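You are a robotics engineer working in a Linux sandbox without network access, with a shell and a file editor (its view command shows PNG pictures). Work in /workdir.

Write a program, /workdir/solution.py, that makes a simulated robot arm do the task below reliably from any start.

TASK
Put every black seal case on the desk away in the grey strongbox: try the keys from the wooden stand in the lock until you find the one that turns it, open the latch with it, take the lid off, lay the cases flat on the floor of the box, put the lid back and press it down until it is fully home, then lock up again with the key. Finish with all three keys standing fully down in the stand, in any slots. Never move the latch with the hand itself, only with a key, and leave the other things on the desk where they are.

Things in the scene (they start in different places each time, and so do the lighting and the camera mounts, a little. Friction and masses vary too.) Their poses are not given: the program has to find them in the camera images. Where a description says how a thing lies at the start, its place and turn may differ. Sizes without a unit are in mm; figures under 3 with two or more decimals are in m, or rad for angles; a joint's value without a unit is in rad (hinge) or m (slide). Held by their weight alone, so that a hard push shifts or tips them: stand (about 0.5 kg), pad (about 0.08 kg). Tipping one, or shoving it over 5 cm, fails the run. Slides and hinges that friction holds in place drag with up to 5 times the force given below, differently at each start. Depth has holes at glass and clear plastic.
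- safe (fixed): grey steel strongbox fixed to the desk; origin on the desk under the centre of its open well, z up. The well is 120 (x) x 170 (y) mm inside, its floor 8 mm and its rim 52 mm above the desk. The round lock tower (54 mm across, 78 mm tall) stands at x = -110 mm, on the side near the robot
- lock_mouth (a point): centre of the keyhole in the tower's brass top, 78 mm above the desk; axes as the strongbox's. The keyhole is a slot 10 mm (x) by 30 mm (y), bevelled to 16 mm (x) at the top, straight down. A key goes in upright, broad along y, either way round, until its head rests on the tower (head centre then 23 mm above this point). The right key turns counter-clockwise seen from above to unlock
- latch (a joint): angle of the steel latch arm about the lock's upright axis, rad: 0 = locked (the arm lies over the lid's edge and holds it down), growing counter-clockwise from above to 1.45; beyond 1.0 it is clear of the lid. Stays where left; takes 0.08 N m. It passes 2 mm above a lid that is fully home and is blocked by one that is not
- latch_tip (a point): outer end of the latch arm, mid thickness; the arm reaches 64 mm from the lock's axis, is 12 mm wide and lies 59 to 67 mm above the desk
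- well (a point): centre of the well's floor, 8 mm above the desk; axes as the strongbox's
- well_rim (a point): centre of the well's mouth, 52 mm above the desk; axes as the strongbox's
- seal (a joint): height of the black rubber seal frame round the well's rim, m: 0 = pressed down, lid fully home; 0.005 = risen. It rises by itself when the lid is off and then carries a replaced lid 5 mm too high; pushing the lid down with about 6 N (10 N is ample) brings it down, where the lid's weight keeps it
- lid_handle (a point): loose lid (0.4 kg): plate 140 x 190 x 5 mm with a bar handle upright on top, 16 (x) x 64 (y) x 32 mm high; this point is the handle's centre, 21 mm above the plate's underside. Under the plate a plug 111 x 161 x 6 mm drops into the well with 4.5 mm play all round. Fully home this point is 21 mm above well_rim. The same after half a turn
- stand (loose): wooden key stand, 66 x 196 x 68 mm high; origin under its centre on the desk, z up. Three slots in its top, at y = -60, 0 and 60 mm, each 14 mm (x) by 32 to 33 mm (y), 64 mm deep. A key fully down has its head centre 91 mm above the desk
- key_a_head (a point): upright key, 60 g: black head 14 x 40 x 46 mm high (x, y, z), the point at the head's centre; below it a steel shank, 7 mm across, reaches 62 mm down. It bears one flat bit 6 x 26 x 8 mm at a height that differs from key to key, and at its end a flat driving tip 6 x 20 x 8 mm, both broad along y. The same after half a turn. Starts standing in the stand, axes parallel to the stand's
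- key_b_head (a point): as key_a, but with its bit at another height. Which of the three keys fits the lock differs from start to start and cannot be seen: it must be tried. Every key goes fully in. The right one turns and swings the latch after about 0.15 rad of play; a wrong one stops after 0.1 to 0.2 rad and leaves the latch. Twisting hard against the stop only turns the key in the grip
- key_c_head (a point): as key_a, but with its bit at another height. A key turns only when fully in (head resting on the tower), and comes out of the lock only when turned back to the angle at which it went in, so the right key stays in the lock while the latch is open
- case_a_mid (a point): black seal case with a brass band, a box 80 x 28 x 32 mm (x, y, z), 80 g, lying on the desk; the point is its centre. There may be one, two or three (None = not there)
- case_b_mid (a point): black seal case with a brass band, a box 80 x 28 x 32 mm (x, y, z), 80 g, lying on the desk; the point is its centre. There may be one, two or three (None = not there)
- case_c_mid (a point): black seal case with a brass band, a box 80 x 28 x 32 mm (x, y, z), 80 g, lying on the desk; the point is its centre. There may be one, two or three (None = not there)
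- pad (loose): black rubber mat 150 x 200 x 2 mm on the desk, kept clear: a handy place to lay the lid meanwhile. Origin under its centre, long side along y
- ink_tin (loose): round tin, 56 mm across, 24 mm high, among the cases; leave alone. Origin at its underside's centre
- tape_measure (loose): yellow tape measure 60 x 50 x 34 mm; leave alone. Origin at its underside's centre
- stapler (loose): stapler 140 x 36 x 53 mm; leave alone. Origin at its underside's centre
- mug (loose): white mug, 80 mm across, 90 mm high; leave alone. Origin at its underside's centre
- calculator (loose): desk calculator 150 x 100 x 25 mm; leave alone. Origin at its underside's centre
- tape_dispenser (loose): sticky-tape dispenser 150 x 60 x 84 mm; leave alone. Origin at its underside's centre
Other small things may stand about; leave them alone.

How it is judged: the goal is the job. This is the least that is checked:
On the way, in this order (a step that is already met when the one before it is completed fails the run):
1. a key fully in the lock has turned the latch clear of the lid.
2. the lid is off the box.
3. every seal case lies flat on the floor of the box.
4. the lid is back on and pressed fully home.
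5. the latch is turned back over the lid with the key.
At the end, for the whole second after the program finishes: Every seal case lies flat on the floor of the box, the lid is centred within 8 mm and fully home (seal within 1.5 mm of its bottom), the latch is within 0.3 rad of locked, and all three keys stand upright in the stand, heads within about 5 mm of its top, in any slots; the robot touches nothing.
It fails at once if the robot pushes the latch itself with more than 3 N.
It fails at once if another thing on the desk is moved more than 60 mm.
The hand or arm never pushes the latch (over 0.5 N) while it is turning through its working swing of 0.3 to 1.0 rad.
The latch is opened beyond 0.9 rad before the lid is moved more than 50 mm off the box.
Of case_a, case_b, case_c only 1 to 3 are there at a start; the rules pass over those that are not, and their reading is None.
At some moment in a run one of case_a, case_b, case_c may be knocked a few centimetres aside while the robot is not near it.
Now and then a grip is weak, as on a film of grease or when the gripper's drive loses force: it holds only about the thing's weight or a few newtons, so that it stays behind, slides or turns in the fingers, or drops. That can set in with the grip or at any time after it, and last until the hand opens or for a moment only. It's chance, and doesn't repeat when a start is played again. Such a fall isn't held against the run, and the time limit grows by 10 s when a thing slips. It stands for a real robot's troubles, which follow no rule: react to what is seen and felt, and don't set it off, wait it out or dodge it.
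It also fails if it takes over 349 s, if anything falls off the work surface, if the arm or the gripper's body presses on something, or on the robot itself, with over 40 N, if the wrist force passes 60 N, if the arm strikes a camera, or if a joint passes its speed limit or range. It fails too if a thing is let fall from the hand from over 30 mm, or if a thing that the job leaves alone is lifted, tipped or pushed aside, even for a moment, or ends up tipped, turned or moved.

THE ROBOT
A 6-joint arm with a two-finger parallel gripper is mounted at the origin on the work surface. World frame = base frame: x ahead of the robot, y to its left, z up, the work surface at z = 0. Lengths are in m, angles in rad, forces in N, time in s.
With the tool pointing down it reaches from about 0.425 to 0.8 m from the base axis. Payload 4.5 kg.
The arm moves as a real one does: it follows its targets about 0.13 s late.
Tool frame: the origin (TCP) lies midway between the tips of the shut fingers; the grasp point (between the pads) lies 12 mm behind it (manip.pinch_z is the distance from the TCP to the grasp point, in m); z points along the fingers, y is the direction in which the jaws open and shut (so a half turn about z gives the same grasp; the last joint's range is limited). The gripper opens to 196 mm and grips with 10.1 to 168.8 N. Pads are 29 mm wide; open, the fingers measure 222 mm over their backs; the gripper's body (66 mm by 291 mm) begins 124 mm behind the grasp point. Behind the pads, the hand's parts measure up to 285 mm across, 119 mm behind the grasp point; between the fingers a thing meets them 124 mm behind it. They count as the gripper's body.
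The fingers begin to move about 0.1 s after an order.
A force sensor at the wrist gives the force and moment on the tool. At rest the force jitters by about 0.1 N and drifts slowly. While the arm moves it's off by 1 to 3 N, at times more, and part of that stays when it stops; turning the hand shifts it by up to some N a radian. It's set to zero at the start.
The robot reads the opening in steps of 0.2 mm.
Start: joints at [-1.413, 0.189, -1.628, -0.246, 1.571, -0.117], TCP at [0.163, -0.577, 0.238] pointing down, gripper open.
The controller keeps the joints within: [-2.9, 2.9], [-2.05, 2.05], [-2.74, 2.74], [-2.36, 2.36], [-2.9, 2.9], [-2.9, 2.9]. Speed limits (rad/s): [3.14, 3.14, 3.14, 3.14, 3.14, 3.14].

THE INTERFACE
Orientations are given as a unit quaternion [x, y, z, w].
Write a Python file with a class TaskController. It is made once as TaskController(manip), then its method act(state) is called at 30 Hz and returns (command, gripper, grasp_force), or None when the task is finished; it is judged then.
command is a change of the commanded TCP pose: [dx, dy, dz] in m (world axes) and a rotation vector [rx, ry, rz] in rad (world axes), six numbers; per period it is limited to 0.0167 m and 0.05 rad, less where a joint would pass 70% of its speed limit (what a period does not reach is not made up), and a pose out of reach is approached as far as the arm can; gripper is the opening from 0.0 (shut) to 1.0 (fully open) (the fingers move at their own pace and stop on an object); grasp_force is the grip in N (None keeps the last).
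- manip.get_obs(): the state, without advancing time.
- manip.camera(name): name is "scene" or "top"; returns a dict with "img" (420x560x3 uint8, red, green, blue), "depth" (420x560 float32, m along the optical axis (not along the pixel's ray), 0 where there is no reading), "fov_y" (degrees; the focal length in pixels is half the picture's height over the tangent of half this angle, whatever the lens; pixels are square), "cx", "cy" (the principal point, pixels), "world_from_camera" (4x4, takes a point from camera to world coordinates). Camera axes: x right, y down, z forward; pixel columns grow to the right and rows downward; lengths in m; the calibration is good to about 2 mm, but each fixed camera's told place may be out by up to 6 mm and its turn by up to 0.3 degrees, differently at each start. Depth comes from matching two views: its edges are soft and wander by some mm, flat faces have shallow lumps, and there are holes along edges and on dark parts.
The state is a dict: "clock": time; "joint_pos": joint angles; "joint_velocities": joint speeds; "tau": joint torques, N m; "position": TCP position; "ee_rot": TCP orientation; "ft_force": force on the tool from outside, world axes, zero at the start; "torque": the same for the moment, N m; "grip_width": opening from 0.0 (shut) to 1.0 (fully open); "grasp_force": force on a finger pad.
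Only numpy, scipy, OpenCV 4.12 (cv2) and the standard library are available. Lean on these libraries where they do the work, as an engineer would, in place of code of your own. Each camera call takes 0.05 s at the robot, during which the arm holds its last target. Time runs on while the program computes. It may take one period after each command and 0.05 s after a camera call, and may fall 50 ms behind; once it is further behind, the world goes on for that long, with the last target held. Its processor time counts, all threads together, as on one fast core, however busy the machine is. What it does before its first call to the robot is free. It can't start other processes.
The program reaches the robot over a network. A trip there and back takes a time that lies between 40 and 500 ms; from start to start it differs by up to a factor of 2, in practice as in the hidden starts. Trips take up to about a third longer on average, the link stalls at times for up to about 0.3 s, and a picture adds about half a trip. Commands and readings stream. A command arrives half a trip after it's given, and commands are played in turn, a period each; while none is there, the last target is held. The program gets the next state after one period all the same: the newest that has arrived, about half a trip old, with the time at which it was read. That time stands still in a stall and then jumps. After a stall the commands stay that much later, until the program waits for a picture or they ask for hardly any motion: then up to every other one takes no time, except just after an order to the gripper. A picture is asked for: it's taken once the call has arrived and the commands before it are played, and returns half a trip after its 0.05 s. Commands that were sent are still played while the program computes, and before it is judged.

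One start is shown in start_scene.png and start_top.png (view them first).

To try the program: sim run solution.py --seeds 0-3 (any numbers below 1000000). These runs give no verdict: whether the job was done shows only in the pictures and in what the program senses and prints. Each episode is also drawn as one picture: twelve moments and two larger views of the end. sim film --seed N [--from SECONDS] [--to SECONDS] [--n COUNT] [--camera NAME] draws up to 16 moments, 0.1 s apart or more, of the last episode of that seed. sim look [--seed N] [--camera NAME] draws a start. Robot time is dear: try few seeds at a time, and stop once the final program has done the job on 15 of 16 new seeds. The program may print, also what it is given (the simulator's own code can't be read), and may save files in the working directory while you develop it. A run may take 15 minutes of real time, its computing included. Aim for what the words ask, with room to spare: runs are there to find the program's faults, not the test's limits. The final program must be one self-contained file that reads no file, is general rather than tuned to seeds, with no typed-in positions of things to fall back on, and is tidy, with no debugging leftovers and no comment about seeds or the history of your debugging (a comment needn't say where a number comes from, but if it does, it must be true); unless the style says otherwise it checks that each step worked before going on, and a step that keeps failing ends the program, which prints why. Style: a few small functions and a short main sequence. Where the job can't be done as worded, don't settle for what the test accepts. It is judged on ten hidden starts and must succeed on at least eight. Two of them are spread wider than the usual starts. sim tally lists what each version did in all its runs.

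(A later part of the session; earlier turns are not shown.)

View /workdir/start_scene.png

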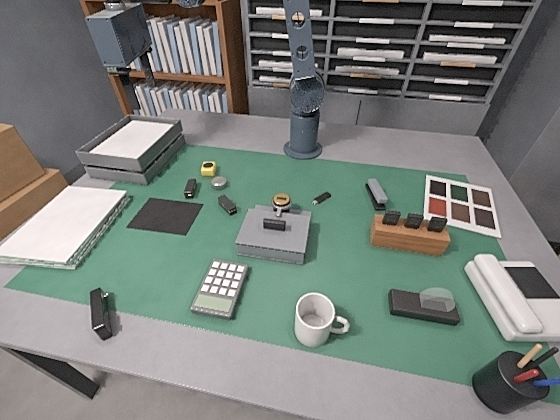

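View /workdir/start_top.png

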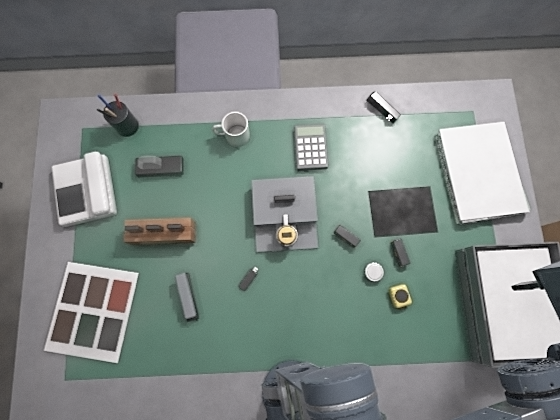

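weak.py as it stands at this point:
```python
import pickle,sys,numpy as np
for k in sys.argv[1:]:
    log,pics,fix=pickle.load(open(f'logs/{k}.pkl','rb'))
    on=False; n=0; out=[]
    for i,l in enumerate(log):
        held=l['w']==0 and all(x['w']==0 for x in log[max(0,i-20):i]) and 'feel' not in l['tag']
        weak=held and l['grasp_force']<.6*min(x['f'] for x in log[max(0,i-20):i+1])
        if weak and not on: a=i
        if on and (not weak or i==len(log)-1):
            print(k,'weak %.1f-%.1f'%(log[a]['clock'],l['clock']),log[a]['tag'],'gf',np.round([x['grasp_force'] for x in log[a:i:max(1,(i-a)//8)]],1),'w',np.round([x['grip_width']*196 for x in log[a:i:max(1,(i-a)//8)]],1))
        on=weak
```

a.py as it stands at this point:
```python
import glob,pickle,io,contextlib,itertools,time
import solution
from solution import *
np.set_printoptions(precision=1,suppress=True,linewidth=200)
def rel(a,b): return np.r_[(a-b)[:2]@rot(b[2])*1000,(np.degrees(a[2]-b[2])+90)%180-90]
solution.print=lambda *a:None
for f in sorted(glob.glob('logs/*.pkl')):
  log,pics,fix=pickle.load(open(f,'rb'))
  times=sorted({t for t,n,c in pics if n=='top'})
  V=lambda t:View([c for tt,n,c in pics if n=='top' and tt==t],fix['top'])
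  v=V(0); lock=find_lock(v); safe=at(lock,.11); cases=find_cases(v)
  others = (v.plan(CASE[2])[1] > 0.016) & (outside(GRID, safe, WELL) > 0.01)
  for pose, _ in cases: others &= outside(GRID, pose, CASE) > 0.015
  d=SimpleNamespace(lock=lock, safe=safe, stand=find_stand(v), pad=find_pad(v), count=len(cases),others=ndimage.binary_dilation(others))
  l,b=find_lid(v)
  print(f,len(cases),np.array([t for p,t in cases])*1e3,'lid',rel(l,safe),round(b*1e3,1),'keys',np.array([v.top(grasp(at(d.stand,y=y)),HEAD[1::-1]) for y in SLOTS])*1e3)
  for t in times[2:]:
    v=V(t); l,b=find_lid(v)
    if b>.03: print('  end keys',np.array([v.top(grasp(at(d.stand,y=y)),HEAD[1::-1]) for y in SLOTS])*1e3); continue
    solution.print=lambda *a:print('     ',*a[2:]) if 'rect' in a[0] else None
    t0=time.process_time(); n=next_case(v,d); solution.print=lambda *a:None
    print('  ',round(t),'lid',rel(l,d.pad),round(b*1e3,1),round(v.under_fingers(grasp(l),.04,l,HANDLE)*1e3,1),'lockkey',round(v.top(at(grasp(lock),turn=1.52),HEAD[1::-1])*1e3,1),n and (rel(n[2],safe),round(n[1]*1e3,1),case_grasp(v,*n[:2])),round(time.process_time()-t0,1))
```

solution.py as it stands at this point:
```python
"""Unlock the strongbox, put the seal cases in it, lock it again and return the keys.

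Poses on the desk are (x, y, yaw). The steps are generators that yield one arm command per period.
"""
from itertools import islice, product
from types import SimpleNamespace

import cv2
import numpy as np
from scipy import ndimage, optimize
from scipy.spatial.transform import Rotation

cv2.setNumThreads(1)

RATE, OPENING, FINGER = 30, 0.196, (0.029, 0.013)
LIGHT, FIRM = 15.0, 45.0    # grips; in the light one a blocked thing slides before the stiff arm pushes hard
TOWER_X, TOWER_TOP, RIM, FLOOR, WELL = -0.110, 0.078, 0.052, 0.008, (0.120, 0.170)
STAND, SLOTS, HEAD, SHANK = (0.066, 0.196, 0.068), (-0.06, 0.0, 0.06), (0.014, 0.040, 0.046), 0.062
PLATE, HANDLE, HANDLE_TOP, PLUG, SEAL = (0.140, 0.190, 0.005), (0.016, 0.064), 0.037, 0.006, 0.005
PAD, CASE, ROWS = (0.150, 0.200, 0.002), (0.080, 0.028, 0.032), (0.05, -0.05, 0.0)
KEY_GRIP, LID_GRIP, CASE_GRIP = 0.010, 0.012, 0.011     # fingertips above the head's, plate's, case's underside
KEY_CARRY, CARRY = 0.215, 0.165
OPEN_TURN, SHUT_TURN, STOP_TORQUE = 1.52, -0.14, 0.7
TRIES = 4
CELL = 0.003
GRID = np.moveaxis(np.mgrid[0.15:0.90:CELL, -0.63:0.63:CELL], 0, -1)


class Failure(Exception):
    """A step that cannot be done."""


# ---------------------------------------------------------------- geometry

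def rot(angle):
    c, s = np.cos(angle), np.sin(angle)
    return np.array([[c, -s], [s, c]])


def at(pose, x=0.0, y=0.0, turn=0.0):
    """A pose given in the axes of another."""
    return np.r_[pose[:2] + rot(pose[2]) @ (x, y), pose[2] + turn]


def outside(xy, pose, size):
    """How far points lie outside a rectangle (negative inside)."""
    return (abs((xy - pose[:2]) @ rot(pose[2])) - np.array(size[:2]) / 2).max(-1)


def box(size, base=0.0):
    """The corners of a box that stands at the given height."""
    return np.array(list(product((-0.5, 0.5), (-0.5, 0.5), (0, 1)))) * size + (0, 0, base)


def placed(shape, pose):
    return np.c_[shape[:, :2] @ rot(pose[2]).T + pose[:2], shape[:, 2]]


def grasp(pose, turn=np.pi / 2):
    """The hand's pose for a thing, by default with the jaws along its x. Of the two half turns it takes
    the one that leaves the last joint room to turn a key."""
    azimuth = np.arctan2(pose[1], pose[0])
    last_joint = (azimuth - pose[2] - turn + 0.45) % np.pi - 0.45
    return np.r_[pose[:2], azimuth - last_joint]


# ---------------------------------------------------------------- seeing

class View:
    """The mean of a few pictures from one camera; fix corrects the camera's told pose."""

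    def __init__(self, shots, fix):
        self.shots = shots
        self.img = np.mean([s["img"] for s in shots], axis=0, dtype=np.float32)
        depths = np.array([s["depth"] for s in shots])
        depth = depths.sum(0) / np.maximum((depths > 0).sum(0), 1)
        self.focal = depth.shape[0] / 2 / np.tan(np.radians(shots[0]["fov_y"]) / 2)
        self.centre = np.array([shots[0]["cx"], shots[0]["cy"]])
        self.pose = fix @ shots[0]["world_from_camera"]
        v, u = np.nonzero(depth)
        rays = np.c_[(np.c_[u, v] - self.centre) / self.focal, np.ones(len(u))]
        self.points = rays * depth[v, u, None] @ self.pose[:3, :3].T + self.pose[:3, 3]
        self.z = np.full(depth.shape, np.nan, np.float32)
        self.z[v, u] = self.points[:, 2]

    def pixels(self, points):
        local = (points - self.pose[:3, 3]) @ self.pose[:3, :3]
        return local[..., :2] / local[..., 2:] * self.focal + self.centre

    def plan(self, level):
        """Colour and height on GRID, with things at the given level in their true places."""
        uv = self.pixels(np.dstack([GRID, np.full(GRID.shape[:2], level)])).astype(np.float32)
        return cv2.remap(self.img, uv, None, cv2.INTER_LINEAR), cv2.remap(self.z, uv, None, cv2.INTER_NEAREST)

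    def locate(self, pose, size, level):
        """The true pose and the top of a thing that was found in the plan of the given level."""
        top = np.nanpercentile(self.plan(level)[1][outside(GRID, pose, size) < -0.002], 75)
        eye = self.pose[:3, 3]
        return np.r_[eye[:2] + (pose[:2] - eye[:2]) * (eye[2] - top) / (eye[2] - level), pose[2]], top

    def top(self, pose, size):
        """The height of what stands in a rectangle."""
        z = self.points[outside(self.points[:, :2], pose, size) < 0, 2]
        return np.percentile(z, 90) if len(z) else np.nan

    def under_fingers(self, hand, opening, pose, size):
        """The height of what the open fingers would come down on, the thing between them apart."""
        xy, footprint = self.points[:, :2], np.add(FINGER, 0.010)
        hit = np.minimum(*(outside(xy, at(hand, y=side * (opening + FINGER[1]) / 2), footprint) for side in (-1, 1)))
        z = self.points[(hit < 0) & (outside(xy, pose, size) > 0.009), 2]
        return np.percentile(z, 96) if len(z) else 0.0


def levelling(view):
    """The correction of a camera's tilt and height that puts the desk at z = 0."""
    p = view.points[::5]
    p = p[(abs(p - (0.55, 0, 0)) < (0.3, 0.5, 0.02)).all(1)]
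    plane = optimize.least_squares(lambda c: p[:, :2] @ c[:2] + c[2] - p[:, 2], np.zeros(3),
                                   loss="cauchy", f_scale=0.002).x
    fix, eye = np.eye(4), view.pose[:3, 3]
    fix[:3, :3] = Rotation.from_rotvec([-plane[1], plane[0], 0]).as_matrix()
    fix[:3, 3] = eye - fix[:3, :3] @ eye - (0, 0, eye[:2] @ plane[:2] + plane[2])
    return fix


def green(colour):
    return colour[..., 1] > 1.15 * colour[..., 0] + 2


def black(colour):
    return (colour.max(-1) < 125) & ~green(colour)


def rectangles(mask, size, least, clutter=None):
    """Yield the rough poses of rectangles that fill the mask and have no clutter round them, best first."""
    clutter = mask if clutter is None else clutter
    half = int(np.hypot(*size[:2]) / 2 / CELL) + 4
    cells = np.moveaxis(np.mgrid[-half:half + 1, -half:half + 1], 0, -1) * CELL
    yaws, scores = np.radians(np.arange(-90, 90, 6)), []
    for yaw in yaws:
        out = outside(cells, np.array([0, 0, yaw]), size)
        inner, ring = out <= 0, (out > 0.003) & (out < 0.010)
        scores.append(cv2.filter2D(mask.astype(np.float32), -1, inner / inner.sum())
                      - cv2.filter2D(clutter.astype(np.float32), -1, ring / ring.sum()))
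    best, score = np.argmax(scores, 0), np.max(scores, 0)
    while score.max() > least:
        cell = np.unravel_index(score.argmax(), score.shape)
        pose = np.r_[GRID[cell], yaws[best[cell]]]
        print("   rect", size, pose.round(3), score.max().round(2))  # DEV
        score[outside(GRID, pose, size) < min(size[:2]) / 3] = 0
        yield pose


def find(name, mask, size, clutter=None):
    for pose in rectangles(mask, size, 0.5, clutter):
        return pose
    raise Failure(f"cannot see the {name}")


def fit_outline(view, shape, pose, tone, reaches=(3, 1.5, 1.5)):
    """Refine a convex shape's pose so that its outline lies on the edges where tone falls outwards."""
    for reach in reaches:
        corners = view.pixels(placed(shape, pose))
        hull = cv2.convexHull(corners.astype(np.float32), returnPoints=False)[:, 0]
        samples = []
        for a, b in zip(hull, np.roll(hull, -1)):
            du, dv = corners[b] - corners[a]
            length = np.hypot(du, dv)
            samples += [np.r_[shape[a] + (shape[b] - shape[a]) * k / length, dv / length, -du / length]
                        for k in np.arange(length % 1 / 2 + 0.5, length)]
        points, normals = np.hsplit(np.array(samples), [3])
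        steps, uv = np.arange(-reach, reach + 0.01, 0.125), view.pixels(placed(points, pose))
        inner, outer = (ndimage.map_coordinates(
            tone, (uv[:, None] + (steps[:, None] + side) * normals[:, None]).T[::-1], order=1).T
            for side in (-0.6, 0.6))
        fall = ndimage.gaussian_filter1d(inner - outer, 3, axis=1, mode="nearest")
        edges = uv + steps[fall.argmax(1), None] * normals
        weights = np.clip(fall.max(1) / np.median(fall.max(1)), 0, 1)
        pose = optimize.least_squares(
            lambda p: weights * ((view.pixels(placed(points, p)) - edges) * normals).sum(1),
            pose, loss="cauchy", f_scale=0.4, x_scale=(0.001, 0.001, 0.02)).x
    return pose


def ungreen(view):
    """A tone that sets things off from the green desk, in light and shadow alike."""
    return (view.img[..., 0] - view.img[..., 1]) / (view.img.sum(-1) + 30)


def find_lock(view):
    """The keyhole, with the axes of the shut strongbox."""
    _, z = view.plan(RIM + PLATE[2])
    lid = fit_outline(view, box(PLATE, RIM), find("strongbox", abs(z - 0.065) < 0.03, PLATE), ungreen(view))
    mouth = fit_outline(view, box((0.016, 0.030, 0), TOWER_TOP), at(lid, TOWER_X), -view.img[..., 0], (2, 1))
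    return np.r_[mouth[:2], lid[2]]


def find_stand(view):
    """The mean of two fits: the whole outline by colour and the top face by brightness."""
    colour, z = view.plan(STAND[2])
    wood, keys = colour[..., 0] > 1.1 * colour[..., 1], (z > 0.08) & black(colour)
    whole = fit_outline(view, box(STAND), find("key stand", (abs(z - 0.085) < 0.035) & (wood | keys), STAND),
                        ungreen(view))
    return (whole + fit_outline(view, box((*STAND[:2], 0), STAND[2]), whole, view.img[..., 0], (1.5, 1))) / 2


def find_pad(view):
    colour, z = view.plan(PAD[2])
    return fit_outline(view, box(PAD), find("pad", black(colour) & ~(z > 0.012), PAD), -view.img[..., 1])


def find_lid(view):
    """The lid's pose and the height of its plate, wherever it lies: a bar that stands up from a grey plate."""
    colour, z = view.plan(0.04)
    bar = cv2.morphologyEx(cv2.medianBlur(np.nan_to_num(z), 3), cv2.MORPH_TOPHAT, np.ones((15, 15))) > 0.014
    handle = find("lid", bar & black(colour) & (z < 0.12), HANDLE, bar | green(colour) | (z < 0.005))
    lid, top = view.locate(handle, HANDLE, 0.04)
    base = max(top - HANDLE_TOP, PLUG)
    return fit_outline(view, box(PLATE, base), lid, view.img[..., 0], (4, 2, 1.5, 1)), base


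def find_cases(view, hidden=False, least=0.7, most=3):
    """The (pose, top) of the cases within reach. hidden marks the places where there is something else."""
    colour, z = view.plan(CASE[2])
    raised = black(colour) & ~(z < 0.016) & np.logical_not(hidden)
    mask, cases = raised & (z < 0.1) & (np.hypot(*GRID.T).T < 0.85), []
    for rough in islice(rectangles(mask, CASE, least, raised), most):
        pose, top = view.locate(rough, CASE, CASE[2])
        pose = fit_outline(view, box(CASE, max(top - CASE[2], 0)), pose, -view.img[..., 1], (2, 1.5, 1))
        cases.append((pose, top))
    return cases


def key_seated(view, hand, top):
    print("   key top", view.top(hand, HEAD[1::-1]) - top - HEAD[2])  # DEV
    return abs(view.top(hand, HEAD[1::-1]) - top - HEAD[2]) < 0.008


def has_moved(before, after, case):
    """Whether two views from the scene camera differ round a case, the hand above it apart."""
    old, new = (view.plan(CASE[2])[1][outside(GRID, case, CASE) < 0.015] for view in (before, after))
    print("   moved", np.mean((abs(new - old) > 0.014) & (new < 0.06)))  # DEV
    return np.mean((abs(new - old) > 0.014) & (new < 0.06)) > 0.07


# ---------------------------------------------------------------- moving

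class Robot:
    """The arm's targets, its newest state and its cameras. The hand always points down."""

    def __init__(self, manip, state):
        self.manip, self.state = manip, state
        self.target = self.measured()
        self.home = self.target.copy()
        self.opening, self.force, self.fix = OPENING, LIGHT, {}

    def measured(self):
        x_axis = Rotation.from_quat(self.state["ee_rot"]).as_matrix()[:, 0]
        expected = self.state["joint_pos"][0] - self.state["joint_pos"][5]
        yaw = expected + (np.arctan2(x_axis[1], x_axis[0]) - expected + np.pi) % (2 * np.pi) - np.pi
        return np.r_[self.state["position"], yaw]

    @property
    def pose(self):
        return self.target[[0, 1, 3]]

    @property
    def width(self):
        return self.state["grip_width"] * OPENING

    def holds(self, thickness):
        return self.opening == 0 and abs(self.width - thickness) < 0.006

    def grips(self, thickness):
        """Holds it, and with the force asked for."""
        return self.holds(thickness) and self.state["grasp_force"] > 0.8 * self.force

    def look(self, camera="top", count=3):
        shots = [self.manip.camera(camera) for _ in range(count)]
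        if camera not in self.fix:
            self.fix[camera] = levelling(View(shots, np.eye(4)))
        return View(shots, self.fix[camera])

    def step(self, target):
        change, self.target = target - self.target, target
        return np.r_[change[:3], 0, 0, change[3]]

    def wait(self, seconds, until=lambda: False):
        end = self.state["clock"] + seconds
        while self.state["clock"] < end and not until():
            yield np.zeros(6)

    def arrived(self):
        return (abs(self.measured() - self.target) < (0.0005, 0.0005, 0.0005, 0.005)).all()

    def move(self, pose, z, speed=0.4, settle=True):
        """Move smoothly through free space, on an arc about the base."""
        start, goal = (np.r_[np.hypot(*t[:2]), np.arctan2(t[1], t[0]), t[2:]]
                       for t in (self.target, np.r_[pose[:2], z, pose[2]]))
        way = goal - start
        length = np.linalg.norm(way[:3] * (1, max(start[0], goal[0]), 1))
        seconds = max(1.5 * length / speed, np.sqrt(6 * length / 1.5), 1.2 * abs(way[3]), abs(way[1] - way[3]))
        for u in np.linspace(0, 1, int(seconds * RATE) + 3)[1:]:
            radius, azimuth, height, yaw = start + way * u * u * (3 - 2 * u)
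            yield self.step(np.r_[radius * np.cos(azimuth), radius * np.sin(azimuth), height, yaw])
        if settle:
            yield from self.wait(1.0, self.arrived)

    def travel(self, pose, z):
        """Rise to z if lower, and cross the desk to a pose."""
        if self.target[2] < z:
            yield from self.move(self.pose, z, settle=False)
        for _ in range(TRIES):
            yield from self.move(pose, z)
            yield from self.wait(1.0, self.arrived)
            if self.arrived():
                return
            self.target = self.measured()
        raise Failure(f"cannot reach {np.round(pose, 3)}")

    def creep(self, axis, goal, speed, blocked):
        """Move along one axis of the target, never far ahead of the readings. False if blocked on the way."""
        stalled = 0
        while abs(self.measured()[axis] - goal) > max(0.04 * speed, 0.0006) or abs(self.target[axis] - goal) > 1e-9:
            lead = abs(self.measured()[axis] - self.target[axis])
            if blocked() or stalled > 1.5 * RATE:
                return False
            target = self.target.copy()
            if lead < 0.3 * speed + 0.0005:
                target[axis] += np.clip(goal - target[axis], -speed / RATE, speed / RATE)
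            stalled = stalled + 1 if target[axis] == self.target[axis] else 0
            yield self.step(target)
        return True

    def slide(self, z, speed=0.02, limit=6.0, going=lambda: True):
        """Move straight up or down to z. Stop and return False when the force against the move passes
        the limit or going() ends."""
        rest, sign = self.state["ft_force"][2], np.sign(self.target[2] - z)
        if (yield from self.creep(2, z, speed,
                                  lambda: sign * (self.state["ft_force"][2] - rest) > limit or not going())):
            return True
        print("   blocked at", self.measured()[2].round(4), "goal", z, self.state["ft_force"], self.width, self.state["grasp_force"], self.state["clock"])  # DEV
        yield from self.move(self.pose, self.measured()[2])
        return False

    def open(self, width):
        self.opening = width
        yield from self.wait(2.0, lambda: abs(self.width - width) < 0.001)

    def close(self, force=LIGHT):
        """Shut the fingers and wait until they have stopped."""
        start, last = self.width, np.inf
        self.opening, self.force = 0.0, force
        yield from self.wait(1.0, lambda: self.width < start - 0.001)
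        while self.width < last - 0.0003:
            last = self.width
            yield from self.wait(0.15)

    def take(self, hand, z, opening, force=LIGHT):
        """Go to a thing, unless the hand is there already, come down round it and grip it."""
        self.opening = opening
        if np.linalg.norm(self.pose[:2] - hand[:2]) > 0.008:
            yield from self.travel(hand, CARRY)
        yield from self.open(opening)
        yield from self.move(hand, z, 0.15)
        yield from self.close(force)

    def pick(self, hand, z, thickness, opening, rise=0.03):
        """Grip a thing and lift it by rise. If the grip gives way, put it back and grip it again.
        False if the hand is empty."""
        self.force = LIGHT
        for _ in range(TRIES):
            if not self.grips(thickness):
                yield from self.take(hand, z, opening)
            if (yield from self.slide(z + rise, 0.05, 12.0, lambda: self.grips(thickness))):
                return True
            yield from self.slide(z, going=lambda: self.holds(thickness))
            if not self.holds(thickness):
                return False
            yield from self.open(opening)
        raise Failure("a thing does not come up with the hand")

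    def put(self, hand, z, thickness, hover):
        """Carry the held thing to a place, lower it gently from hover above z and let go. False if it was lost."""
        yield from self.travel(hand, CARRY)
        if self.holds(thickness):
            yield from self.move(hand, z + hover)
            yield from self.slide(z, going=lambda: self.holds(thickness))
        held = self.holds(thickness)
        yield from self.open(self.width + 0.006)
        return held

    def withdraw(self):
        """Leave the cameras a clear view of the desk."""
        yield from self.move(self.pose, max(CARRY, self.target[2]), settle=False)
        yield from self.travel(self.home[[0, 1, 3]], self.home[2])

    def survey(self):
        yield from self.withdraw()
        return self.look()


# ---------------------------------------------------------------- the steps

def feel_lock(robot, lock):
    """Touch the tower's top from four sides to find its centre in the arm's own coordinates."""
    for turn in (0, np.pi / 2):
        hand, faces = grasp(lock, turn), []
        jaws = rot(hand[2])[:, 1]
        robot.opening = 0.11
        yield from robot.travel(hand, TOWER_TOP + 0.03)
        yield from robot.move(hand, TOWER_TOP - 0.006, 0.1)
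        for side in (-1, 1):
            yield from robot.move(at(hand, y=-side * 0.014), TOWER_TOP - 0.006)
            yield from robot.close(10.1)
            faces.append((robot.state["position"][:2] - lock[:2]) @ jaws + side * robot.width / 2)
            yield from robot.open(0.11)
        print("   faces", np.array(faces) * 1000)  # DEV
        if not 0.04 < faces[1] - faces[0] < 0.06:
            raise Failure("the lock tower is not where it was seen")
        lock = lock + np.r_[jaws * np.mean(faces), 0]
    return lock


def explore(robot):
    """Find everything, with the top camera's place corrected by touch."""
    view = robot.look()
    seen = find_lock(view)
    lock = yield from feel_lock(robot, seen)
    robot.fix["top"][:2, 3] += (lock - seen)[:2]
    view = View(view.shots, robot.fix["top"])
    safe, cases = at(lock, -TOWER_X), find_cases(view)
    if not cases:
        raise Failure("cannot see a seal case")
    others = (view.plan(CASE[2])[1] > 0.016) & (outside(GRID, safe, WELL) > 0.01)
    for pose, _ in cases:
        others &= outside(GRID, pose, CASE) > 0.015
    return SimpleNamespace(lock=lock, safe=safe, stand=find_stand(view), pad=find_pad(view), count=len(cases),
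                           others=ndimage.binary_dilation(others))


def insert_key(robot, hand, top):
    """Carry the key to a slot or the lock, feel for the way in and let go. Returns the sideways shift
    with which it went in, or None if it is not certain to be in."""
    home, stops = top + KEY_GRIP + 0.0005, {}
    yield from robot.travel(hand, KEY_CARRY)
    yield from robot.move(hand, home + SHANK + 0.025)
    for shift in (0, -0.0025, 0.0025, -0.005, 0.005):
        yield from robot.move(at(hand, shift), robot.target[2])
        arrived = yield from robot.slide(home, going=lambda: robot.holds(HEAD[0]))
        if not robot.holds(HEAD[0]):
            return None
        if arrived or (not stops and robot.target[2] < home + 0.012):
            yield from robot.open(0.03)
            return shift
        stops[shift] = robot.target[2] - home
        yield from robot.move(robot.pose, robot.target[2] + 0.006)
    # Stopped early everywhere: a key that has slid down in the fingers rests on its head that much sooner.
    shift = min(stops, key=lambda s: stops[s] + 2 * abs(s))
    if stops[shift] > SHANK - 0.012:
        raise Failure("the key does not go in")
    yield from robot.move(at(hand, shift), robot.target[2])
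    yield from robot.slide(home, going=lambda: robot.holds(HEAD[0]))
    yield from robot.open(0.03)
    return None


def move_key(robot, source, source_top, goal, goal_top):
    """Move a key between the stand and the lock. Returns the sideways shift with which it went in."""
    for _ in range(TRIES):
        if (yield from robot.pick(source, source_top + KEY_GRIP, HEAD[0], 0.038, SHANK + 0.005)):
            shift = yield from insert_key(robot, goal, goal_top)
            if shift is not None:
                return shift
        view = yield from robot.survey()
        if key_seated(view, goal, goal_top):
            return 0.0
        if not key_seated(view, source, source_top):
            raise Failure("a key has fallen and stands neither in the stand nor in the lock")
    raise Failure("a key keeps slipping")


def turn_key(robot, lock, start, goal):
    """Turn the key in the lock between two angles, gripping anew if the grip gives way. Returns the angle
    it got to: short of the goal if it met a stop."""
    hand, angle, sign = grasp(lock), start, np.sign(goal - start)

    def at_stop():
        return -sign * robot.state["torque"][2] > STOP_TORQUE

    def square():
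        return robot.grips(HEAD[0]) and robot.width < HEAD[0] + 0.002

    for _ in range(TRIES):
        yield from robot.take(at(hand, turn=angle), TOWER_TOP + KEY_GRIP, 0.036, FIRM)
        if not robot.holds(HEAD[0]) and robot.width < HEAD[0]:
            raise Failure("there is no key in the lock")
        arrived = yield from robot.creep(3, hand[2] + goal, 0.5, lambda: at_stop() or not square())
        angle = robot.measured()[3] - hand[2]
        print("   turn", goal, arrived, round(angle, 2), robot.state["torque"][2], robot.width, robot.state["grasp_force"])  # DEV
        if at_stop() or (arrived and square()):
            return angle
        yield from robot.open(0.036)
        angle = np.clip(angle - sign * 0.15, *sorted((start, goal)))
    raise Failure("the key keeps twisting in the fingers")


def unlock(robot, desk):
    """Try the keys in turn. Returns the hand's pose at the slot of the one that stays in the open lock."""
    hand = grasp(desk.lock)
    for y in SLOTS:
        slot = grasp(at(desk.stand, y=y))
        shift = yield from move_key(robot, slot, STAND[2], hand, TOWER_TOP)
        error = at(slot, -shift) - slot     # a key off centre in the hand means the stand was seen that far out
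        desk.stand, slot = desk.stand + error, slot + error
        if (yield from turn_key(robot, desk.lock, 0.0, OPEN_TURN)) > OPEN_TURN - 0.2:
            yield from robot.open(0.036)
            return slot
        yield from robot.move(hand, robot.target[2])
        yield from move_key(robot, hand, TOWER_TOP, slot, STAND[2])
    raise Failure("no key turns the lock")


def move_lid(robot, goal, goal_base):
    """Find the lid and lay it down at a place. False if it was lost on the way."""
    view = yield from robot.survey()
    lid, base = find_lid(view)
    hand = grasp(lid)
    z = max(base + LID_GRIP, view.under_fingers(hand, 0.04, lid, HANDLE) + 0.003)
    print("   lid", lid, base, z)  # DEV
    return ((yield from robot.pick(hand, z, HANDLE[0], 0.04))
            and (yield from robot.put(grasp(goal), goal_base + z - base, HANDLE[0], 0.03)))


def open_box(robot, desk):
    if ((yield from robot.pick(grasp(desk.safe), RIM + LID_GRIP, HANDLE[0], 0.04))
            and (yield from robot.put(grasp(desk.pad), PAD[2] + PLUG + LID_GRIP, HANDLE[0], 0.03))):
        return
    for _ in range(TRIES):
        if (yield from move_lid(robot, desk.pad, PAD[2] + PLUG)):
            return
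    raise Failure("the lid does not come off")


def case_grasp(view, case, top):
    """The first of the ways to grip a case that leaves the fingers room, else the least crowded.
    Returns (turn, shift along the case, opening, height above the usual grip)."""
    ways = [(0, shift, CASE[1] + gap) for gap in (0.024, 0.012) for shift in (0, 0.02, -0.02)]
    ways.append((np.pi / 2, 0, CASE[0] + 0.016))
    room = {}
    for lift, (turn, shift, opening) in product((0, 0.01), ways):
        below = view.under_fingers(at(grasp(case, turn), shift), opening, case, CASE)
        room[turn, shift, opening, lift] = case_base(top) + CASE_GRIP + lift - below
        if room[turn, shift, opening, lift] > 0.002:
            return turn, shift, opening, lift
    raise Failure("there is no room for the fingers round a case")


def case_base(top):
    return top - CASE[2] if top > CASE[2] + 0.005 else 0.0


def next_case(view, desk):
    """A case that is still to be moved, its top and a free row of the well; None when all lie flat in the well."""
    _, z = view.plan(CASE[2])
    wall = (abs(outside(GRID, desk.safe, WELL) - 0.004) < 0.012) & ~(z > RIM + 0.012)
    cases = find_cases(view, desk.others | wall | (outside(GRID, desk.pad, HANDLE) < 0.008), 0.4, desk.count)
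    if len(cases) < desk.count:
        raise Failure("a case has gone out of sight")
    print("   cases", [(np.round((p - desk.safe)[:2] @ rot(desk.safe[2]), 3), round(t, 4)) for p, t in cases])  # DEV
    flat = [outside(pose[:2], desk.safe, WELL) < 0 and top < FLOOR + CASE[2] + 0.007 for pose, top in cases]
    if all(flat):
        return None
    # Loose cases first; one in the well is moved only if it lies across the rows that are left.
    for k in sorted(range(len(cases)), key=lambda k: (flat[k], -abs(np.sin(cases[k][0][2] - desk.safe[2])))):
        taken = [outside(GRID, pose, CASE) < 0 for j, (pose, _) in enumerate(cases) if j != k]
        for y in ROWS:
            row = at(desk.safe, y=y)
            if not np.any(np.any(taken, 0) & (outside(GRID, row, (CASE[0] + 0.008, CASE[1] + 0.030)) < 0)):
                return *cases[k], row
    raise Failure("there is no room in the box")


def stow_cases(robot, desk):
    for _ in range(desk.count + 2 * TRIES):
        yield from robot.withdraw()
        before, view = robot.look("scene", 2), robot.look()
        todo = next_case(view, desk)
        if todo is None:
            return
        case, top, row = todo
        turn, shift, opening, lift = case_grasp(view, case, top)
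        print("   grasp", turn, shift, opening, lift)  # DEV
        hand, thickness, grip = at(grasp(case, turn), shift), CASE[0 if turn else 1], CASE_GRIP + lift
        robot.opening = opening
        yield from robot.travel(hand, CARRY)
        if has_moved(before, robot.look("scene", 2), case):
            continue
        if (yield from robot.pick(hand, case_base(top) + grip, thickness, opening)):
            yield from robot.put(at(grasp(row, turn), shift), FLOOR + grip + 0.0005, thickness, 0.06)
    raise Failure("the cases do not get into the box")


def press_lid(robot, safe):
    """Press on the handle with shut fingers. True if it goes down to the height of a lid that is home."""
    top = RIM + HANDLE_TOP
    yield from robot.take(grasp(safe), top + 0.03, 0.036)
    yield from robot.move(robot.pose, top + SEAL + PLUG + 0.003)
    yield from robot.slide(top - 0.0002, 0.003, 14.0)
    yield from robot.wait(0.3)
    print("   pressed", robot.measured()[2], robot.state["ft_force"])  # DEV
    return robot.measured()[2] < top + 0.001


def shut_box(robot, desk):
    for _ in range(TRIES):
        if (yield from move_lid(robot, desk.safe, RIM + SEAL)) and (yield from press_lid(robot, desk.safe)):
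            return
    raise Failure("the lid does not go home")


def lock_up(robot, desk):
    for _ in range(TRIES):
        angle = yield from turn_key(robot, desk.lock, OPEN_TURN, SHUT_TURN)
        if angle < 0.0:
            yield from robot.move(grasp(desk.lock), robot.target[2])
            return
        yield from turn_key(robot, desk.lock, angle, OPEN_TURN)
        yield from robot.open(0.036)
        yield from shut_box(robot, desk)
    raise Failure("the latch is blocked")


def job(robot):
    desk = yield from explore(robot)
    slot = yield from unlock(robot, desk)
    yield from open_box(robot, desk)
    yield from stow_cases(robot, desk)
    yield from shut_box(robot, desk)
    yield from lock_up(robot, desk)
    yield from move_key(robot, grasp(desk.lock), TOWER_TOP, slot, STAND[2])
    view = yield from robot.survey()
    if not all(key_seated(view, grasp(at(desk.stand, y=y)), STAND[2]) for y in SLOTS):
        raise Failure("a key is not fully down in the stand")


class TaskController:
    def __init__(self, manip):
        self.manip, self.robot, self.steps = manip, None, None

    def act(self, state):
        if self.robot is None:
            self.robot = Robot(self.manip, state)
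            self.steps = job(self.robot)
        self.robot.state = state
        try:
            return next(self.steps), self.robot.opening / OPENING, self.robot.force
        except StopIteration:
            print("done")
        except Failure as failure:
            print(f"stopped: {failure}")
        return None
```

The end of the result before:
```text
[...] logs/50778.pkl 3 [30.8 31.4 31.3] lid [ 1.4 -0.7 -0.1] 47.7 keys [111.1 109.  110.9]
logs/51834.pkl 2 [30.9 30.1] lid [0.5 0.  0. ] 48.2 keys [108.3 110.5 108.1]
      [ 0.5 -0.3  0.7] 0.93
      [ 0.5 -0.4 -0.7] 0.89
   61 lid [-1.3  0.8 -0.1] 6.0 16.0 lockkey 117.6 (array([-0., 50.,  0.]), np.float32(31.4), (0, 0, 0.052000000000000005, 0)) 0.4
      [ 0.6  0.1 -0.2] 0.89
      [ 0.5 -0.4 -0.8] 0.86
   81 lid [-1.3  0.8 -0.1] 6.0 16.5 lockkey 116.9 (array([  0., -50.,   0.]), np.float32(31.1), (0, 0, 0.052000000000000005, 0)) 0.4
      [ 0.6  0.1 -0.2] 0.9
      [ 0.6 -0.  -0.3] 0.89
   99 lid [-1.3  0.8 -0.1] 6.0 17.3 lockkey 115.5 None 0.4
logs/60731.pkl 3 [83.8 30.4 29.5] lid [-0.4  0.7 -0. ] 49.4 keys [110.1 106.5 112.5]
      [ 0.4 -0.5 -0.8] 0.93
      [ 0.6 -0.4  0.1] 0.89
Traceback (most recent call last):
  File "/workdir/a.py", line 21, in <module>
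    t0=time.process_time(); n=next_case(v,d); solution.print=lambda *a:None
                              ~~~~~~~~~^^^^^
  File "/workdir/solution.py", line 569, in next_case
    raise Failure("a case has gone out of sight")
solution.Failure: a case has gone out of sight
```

```bash
cd /workdir; python3 - <<'E'
s=open('solution.py').read()
s=s.replace('''def find_cases(view, hidden=False, least=0.7, most=3):
    """The (pose, top) of the cases within reach. hidden marks the places where there is something else."""''','''def find_cases(view, most=3, least=0.7, highest=0.042, hidden=False):
    """The (pose, top) of the cases within reach. hidden marks the places where there is something else."""''')
s=s.replace("raised & (z < 0.1) &","raised & (z < highest) &")
s=s.replace("find_cases(view, desk.others | wall | (outside(GRID, desk.pad, HANDLE) < 0.008), 0.4, desk.count)","find_cases(view, desk.count, 0.4, 0.1, desk.others | wall | (outside(GRID, desk.pad, HANDLE) < 0.008))")
s=s.replace("base = max(top - HANDLE_TOP, PLUG)","base = max(top + THIN - HANDLE_TOP, PLUG)")
s=s.replace("return abs(view.top(hand, HEAD[1::-1]) - top - HEAD[2]) < 0.008","return abs(view.top(hand, HEAD[1::-1]) + THIN - top - HEAD[2]) < 0.009")
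s=s.replace("TRIES = 4\n","THIN = 0.0035               # the depth camera sees narrow tops about this much too low\nTRIES = 4\n")
open('solution.py','w').write(s)
s=open('a.py').read()
s=s.replace("case_grasp(v,*n[:2]))","case_grasp(v,*n[:2]),[round(1e3*v.under_fingers(grasp(n[0],0),o,n[0],CASE)) for o in(.052,.04)])")
open('a.py','w').write(s)
E
python3 a.py; wc -l solution.py
```

```text
logs/47574.pkl 2 [30.5 31.2] lid [ 0.3 -0.4  0. ] 53.7 keys [111.1 108.5 109.7]
      [ 0.5 -0.3  1.5] 0.96
      [ 0.5 -0.5 -1. ] 0.91
   84 lid [1.7 1.1 0.1] 8.3 18.3 lockkey 121.5 (array([ 0., 50.,  0.]), np.float32(30.3), (0, -0.02, 0.052000000000000005, 0), [12, 6]) 0.6
      [ 0.5 -0.4 -1. ] 0.93
      [ 0.6  0.1 -0.1] 0.76
   103 lid [1.5 1.1 0.1] 8.7 16.4 lockkey 120.9 (array([ -0., -50.,   0.]), np.float32(31.0), (0, 0, 0.052000000000000005, 0), [3, 3]) 0.5
logs/50778.pkl 3 [30.8 31.4 31.3] lid [ 0.4 -0.5 -0.2] 51.2 keys [111.1 109.  110.9]
logs/51834.pkl 2 [30.9 30.1] lid [-0.5 -0.2  0. ] 51.7 keys [108.3 110.5 108.1]
      [ 0.5 -0.3  0.7] 0.93
      [ 0.5 -0.4 -0.7] 0.89
   61 lid [-1.5  1.  -0.1] 6.8 16.1 lockkey 117.6 (array([-0., 50.,  0.]), np.float32(31.4), (0, 0, 0.052000000000000005, 0), [5, 7]) 0.5
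      [ 0.6  0.1 -0.2] 0.89
      [ 0.5 -0.4 -0.8] 0.86
   81 lid [-1.7  1.2 -0.1] 7.7 16.5 lockkey 116.9 (array([  0., -50.,   0.]), np.float32(31.1), (0, 0, 0.052000000000000005, 0), [3, 3]) 0.5
      [ 0.6  0.1 -0.2] 0.9
      [ 0.6 -0.  -0.3] 0.89
   99 lid [-2.   1.5 -0.1] 9.0 17.6 lockkey 115.5 None 0.4
logs/60731.pkl 3 [30.4 29.5 28.7] lid [-1.6  0.8 -0.1] 52.9 keys [110.1 106.5 112.5]
      [ 0.4 -0.5 -0.8] 0.93
      [ 0.6 -0.4  0.1] 0.89
      [ 0.4 -0.3  1.2] 0.87
   62 lid [-1.3  2.3 -0.1] 7.5 18.3 lockkey 117.7 (array([-0., 50.,  0.]), np.float32(29.2), (0, 0, 0.052000000000000005, 0), [4, 4]) 0.5
      [ 0.6 -0.4  0.1] 0.91
      [ 0.4 -0.3  1.3] 0.9
      [ 0.6  0.1 -0.1] 0.82
   81 lid [-1.4  2.4 -0.1] 7.8 18.3 lockkey 117.7 (array([  0., -50.,   0.]), np.float32(29.3), (0, 0, 0.052000000000000005, 0), [4, 4]) 0.5
      [ 0.6 -0.  -0.1] 0.9
      [ 0.4 -0.3  1.2] 0.89
      [ 0.6  0.1 -0.1] 0.79
   103 lid [-1.4  2.4 -0.1] 7.9 17.0 lockkey 117.0 (array([0., 0., 0.]), np.float32(30.1), (0, 0, 0.052000000000000005, 0), [4, 5]) 0.6
      [ 0.6 -0.  -0.1] 0.91
      [ 0.6  0.  -0.1] 0.88
      [ 0.6  0.1 -0.2] 0.83
   122 lid [-1.5  2.5 -0.2] 8.4 17.7 lockkey 116.1 None 0.4
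  end keys [109.6 107.7 113.7]
logs/62207.pkl 1 [31.4] lid [ 0.7  0.2 -0.1] 52.6 keys [111.  109.4 112.5]
logs/68284.pkl 1 [30.] lid [-0.7 -0.4 -0.1] 52.5 keys [109.9 109.9 110.8]
      [ 0.4 -0.3 -0.4] 0.96
   59 lid [-0.8  1.  -0.2] 8.6 18.0 lockkey 119.3 (array([ 0., 50.,  0.]), np.float32(32.1), (0, 0, 0.052000000000000005, 0), [3, 4]) 0.5
      [ 0.6  0.  -0.3] 0.82
   77 lid [-0.9  1.2 -0.2] 9.2 17.2 lockkey 120.0 None 0.4
logs/75237.pkl 1 [29.4] lid [0.5 0.5 0. ] 52.1 keys [113.2 107.6 110.6]
      [ 0.3 -0.3  1.5] 0.88
   90 lid [ 0.5  1.1 -0. ] 7.1 19.2 lockkey 117.1 (array([-0., 50.,  0.]), np.float32(28.7), (0, -0.02, 0.052000000000000005, 0), [15, 4]) 0.6
      [0.5 0.  0. ] 0.96
   109 lid [ 0.4  1.3 -0. ] 7.7 17.4 lockkey 118.9 None 0.4
logs/82731.pkl 3 [33.3 29.  30.5] lid [-0.4  0.4  0.1] 54.2 keys [110.  110.3 110.2]
      [ 0.4 -0.4  0.5] 0.95
      [ 0.4 -0.2  1.4] 0.92
      [ 0.6 -0.2  0.9] 0.89
   92 lid [-0.7 -0.8 -0.2] 6.5 18.4 lockkey 119.4 (array([ 0., 50.,  0.]), np.float32(28.8), (0, 0, 0.052000000000000005, 0), [1, 2]) 0.5
      [ 0.4 -0.2  1.4] 0.92
      [ 0.6 -0.2  0.9] 0.92
      [0.5 0.1 0.1] 0.87
   113 lid [-0.8 -0.6 -0.2] 7.0 19.2 lockkey 119.8 (array([ -0., -50.,   0.]), np.float32(28.2), (0, 0, 0.052000000000000005, 0), [1, 1]) 0.5
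      [ 0.6 -0.2  0.9] 0.92
      [0.5 0.1 0.1] 0.89
      [0.6 0.  0.1] 0.89
   134 lid [-0.7 -0.8 -0.2] 6.4 17.9 lockkey 118.1 (array([0., 0., 0.]), np.float32(30.6), (0, 0.02, 0.052000000000000005, 0), [10, 12]) 0.6
      [0.6 0.  0.2] 0.9
      [0.6 0.  0.1] 0.86
      [0.6 0.1 0.1] 0.84
   155 lid [-0.6 -0.9 -0.2] 6.0 15.3 lockkey 119.9 None 0.4
  end keys [110.7 110.8 110.5]
logs/87898.pkl 2 [31.7 30.7] lid [-0.3 -0.7  0. ] 52.2 keys [108.3 108.4 110.6]
663 solution.py
```

```bash
cd /workdir; python3 - <<'E'
s=open('solution.py').read()
a=s.index("def move_lid("); b=s.index("def case_grasp(")
s=s[:a]+'''def move_lid(robot, source, goal):
    """Move the lid between two places, each (pose, height of the plate). Look for it if source is None."""
    for _ in range(TRIES):
        grip = LID_GRIP
        if source is None:
            view = yield from robot.survey()
            source = find_lid(view)
            grip = max(grip, view.under_fingers(grasp(source[0]), 0.04, source[0], HANDLE) + 0.003 - source[1])
            print("   lid", source, grip)  # DEV
        if ((yield from robot.pick(grasp(source[0]), source[1] + grip, HANDLE[0], 0.04))
                and (yield from robot.put(grasp(goal[0]), goal[1] + grip, HANDLE[0], 0.03))):
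            return
        source = None
    raise Failure("the lid keeps slipping")


'''+s[b:]
a=s.index("def shut_box("); b=s.index("def lock_up(")
s=s[:a]+'''def shut_box(robot, safe, lid):
    for _ in range(TRIES):
        yield from move_lid(robot, lid, (safe, RIM + SEAL))
        if (yield from press_lid(robot, safe)):
            return
        lid = None
    raise Failure("the lid does not go home")


'''+s[b:]
s=s.replace("        yield from shut_box(robot, desk)\n    raise","        yield from shut_box(robot, desk.safe, None)\n    raise")
s=s.replace("    yield from open_box(robot, desk)\n","    yield from move_lid(robot, (desk.safe, RIM), lid_aside)\n")
s=s.replace("    yield from shut_box(robot, desk)\n","    yield from shut_box(robot, desk.safe, lid_aside)\n")
s=s.replace("    slot = yield from unlock(robot, desk)\n","    lid_aside = desk.pad, PAD[2] + PLUG\n    slot = yield from unlock(robot, desk)\n")
open('solution.py','w').write(s)
E
grep -n "^def \|^class " solution.py | awk -F'[:(]' '{printf "%s:%s ",$1,$2}'; cat > r.sh <<'E'
cat solution.py log.py > dev.py; sim run dev.py --seeds $1 > out.txt; grep -v -e "rect (" -e faces -e drawn -e printed out.txt | cut -c1-220 | sed 's/np.float32//g; s/array//g; s/peaks (.*)://'
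python3 weak.py $(grep LOG out.txt | awk '{print $2}') | grep -v press_lid
E
mkdir -p old; mv logs/* old; bash r.sh 12-19
```

```text
30:class Failure 36:def rot 41:def at 46:def outside 51:def box 56:def placed 60:def grasp 70:class View 115:def levelling 127:def green 131:def black 135:def rectangles 155:def find 161:def fit_outline 186:def ungreen 191:def find_lock 199:def find_stand 208:def find_pad 213:def find_lid 223:def find_cases 235:def key_seated 240:def has_moved 249:class Robot 406:def feel_lock 426:def explore 443:def insert_key 469:def move_key 484:def turn_key 509:def unlock 525:def move_lid 541:def case_grasp 555:def case_base 559:def next_case 580:def stow_cases 600:def press_lid 611:def shut_box 620:def lock_up 632:def job 646:class TaskController seed 12: ran (160.8 s, 3.43 s of it while the program computed)
   {'wrist_N': 28.4, 'joint_speed': 0.46}
    0.0 explore
    16.8 unlock
       turn 1.52 True 1.51 -0.33951735307323166 0.01374792875318066 45.032697916030884
    36.4 move_lid
    47.5 stow_cases
       cases [(([-0.202, -0.421]), (0.0298)), (([-0.063, -0.268]), (0.0313)), (([ 0.146, -0.342]), (0.0303))]
       grasp 0 0 0.052000000000000005 0
       moved 0.0
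       cases [(([-0.063, -0.268]), (0.0311)), (([ 0.146, -0.342]), (0.0297)), (([0.001, 0.054]), (0.0394))]
       grasp 1.5707963267948966 0 0.096 0
       moved 0.0
       cases [(([-0.063, -0.268]), (0.0311)), (([-0.001, -0.047]), (0.0385)), (([0.001, 0.054]), (0.0391))]
       grasp 0 0 0.052000000000000005 0
       moved 0.0
       cases [(([0.   , 0.004]), (0.0375)), (([-0.004, -0.05 ]), (0.0385)), (([0.001, 0.055]), (0.0391))]
    113.1 shut_box
       pressed 0.0892914498108648 [-5.44586811  0.60291798  7.25128953]
    134.1 lock_up
       turn -0.14 True -0.12 0.3826156998685616 0.01374792875318066 45.096439719200134
    142.7 move_key
    152.5 survey
       key top -0.0058395462641102625
       key top -0.004210038832716673
       key top -0.0038034982289113922
    done
    158.5
    LOG 70366
seed 13: ran (117.75 s, 2.44 s of it while the program computed)
   {'wrist_N': 30.27, 'joint_speed': 0.41}
    0.0 explore
    16.6 unlock
       turn 1.52 True 1.51 -0.22475242421587766 0.01374792875318066 45.02193868160248
    36.6 move_lid
    47.7 stow_cases
       cases [(([-0.153, -0.386]), (0.0326))]
       grasp 0 0 0.052000000000000005 0
       moved 0.0
       cases [(([0.018, 0.011]), (0.0392))]
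    71.3 shut_box
       pressed 0.0892370002068928 [-6.46952794  0.64712989 10.29779394]
    91.3 lock_up
       turn -0.14 True -0.12 0.2567423181952639 0.01374792875318066 44.99059438705444
    99.9 move_key
    109.6 survey
       key top -0.0036903857160902748
       key top -0.004666442016552738
       key top -0.00221838443595547
    done
    115.6
    LOG 85065
seed 14: ran (208.43 s, 3.52 s of it while the program computed)
   {'wrist_N': 30.34, 'joint_speed': 0.46}
    0.0 explore
    15.7 unlock
       turn 1.52 False 0.24 -0.8346321594041409 0.01374792875318066 45.115628242492676
       turn 1.52 False 0.24 -0.7134595004992408 0.01374792875318066 45.07888197898865
       blocked at 0.0929 goal 0.155 [ 0.95554364 -0.19584414 -1.10796418] 0.013926473282442746 8.515681028366089 58.025
       turn 1.52 True 1.51 -0.12724926186013102 0.01374792875318066 45.00377297401428
    87.7 move_lid
    98.6 stow_cases
       cases [(([-0.223, -0.382]), (0.0291)), (([-0.263, -0.201]), (0.0318)), (([-0.197, -0.236]), (0.0314))]
       grasp 0 -0.02 0.052000000000000005 0
       moved 0.0
       cases [(([-0.223, -0.382]), (0.0298)), (([-0.197, -0.236]), (0.0312)), (([0.003, 0.05 ]), (0.0395))]
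       grasp 0 0 0.052000000000000005 0
       moved 0.0
       blocked at 0.0113 goal 0.040999999999999995 [ 0.19073248 -0.16700505 -0.14335487] 0.027852946564885493 11.427252441644669 127.9667
       cases [(([-0.224, -0.382]), (0.0304)), (([ 0.001, -0.056]), (0.038)), (([-0.004,  0.051]), (0.0392))]
       grasp 0 0 0.052000000000000005 0
       moved 0.0
       cases [(([-0.006, -0.041]), (0.0381)), (([-0.007,  0.008]), (0.0411)), (([0.008, 0.054]), (0.0396))]
    161.4 shut_box
       pressed 0.08928933892221153 [-4.93090649  0.35322936  5.81316742]
    181.9 lock_up
       turn -0.14 True -0.12 0.15149880339402277 0.01374792875318066 44.798492789268494
    190.6 move_key
    200.6 survey
       key top -0.0034627820913518403
       key top -0.003297275889928508
       key top -0.00224488650259079
    done
    206.3
    LOG 81933
seed 15: ran (102.28 s, 1.93 s of it while the program computed)
   {'wrist_N': 28.41, 'joint_speed': 0.39}
    0.0 explore
    15.7 unlock
       turn 1.52 False 0.0 -0.0002116686815235476 0.013926473282442746 14.338866770267487
       turn 1.52 False 0.24 -0.8286884263494358 0.01374792875318066 45.126099586486816
       turn 1.52 False 0.25 -0.8062938204436703 0.01374792875318066 45.107157826423645
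       turn 1.52 True 1.51 -0.0861594378155233 0.01374792875318066 45.01543164253235
    84.7 move_lid
    96.1 stow_cases
    stopped: a case has gone out of sight
    99.9
    LOG 58197
seed 16: ran (176.3 s, 2.35 s of it while the program computed)
   {'wrist_N': 29.67, 'joint_speed': 0.39}
    0.0 explore
    15.6 unlock
       turn 1.52 False 0.24 -0.8442628353955892 0.01374792875318066 45.13397812843323
       turn 1.52 False 0.25 -0.8436196175179607 0.01374792875318066 45.12747645378113
       blocked at 0.0927 goal 0.155 [-0.3582374   0.35949186 -0.86995294] 0.013926473282442746 8.514221012592316 59.175
       turn 1.52 True 1.51 -0.23466726187368145 0.01374792875318066 45.01001000404358
    94.1 move_lid
    105.1 stow_cases
       cases [(([-0.167, -0.28 ]), (0.0307))]
       grasp 0 0 0.052000000000000005 0
       moved 0.0
       cases [(([0.002, 0.052]), (0.0396))]
    127.7 shut_box
       pressed 0.08923602927593695 [-7.32574409  0.51778365  9.21278337]
    147.3 lock_up
       turn -0.14 True -0.12 0.2775187684196273 0.01374792875318066 44.96104717254639
    155.8 move_key
    167.4 survey
       key top -0.0049100340082785104
       key top -0.007924264800909367
       key top -0.004548606002000771
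    done
    174.3
    LOG 61688
seed 17: ran (146.15 s, 2.04 s of it while the program computed)
   {'wrist_N': 26.63, 'joint_speed': 0.39}
    0.0 explore
    15.4 unlock
       turn 1.52 False 0.0 -0.01540339966062208 0.013926473282442746 27.60241448879242
       turn 1.52 False 0.24 -0.8387797366694013 0.01374792875318066 45.131197571754456
       blocked at 0.0966 goal 0.155 [ 0.67585096  0.18529989 -0.69600074] 0.013926473282442746 11.35594367980957 33.9417
       blocked at 0.0937 goal 0.088 [-2.57341374  0.62291411 11.36700807] 0.013926473282442746 15.027251243591309 34.875
       turn 1.52 True 1.51 -0.11491804198069064 0.01374792875318066 45.011186599731445
    64.3 move_lid
    74.8 stow_cases
       cases [(([-0.136, -0.227]), (0.0304))]
       grasp 0 0 0.052000000000000005 0
       moved 0.004231311706629055
       cases [(([0.001, 0.046]), (0.0413))]
    98.2 shut_box
       pressed 0.0892631363785364 [-4.83177629  0.80089333  6.64517488]
    117.6 lock_up
       turn -0.14 True -0.12 0.11432568637222672 0.01374792875318066 45.077712535858154
    126.0 move_key
       blocked at 0.0929 goal 0.155 [-0.11868294  0.29405708 -0.53069346] 0.013926473282442746 8.511787354946136 126.325
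    138.2 survey
       key top -0.004168508330046172
       key top -0.0013804714379878624
       key top -0.005461208650167831
    done
    144.2
    LOG 88790
seed 18: ran (168.56 s, 2.88 s of it while the program computed)
   {'wrist_N': 28.09, 'joint_speed': 0.47}
    0.0 explore
    16.8 unlock
       turn 1.52 False 0.22 -0.7704446513986895 0.01374792875318066 45.09662210941315
       blocked at 0.0926 goal 0.155 [ 0.83137659  0.12817429 -0.75283747] 0.013926473282442746 8.514153063297272 34.475
       turn 1.52 True 1.5 -0.3480812141452801 0.01374792875318066 45.03747761249542
    64.3 move_lid
    75.6 stow_cases
       cases [(([-0.066, -0.481]), (0.0302)), (([-0.177, -0.427]), (0.0298))]
       grasp 0 0 0.052000000000000005 0
       moved 0.004225352112676056
       cases [(([-0.   ,  0.051]), (0.0367)), (([-0.066, -0.481]), (0.03))]
       grasp 0 0 0.052000000000000005 0
       moved 0.0
       cases [(([0.001, 0.051]), (0.0363)), (([ 0.011, -0.05 ]), (0.0375))]
    120.8 shut_box
       pressed 0.08926199725230584 [-5.36912773  0.27481602  7.27702235]
    141.1 lock_up
       turn -0.14 True -0.12 0.39866614073999646 0.01374792875318066 45.10043978691101
    149.7 move_key
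    160.0 survey
       key top -0.005217450241883484
       key top -0.003950224496353266
       key top -0.003635377597470943
    done
    166.3
    LOG 71433
seed 19: ran (175.54 s, 2.58 s of it while the program computed)
   {'wrist_N': 27.62, 'joint_speed': 0.39}
    0.0 explore
    15.8 unlock
       blocked at 0.0784 goal 0.14500000000000002 [ 0.05423586 -0.00743088  0.62915862] 0.013926473282442746 6.384853273630142 20.3083
       turn 1.52 False 0.23 -0.7756564419703552 0.01374792875318066 45.125396847724915
       turn 1.52 False 0.24 -0.8708936255499418 0.01374792875318066 45.17388045787811
       turn 1.52 True 1.5 -0.130429858639827 0.01374792875318066 45.00326335430145
    83.4 move_lid
       blocked at 0.0887 goal 0.094 [-4.24702318  0.28554969  5.46012015] 0.011605394402035622 3.9187840238215865 88.5417
       blocked at 0.0893 goal 0.064 [-2.79222312 -0.09642381  5.85070992] 0.0005356335877862595 2.851918787928298 89.7417
       lid (([ 0.56238357,  0.04467929, -0.21004373]), (0.052274972)) 0.012
    106.5 stow_cases
       cases [(([-0.047, -0.278]), (0.0313))]
       grasp 0 0 0.052000000000000005 0
       moved 0.0
       cases [(([0.002, 0.054]), (0.0377))]
    129.3 shut_box
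       blocked at 0.0755 goal 0.06899999999999999 [-5.33625717 -0.16343821  5.20708184] 0.015890463104325698 15.018337815999985 140.8333
       pressed 0.0892478411791619 [-5.55166165 -0.0425473   7.20473109]
    149.4 lock_up
       turn -0.14 True -0.13 0.15130571891236838 0.01374792875318066 44.93880093097687
    157.9 move_key
    167.6 survey
       key top -0.002181331105049464
       key top -0.004535939642375947
       key top -0.0027238128067564316
    done
    173.6
    LOG 84351
8 run
81933 weak 58.0-59.1 unlock/move_key/pick/slide/move gf [8.5 2.  1.9 1.9 1.9 1.9 1.9 1.9] w [13.9 13.9 13.9 13.9 13.9 13.9 13.9 13.9]
58197 weak 32.5-32.8 unlock/move gf [14.8  9.5  8.5  8.3  8.3  8.2  8.2  8.2  8.2  8.2] w [13.9 13.9 13.9 13.9 13.9 13.9 13.9 13.9 13.9 13.9]
61688 weak 59.2-60.2 unlock/move_key/pick/slide/move gf [8.5 2.5 2.5 2.5 2.5 2.5 2.5 2.5 2.5 2.5 2.5] w [13.9 13.9 13.9 13.9 13.9 13.9 13.9 13.9 13.9 13.9 13.9]
88790 weak 34.0-34.0 unlock/move_key/pick/slide/move gf [6.  5.1] w [13.9 13.9]
88790 weak 126.3-127.3 move_key/pick/slide/move gf [8.5 1.4 1.4 1.3 1.4 1.4 1.4 1.4 1.4 1.4] w [13.9 13.9 13.9 13.9 13.9 13.9 13.9 13.9 13.9 13.9]
71433 weak 34.5-35.5 unlock/move_key/pick/slide/move gf [8.5 3.9 3.9 3.9 3.9 3.9 3.9 3.9] w [13.9 13.9 13.9 13.9 13.9 13.9 13.9 13.9]
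84351 weak 88.5-94.4 move_lid/pick/slide/move gf [3.9 1.8 2.9 0.  0.  0.  0.  0.  0. ] w [11.6  0.5  0.5  0.5  0.5  0.5  0.5  0.5  0.5]
```

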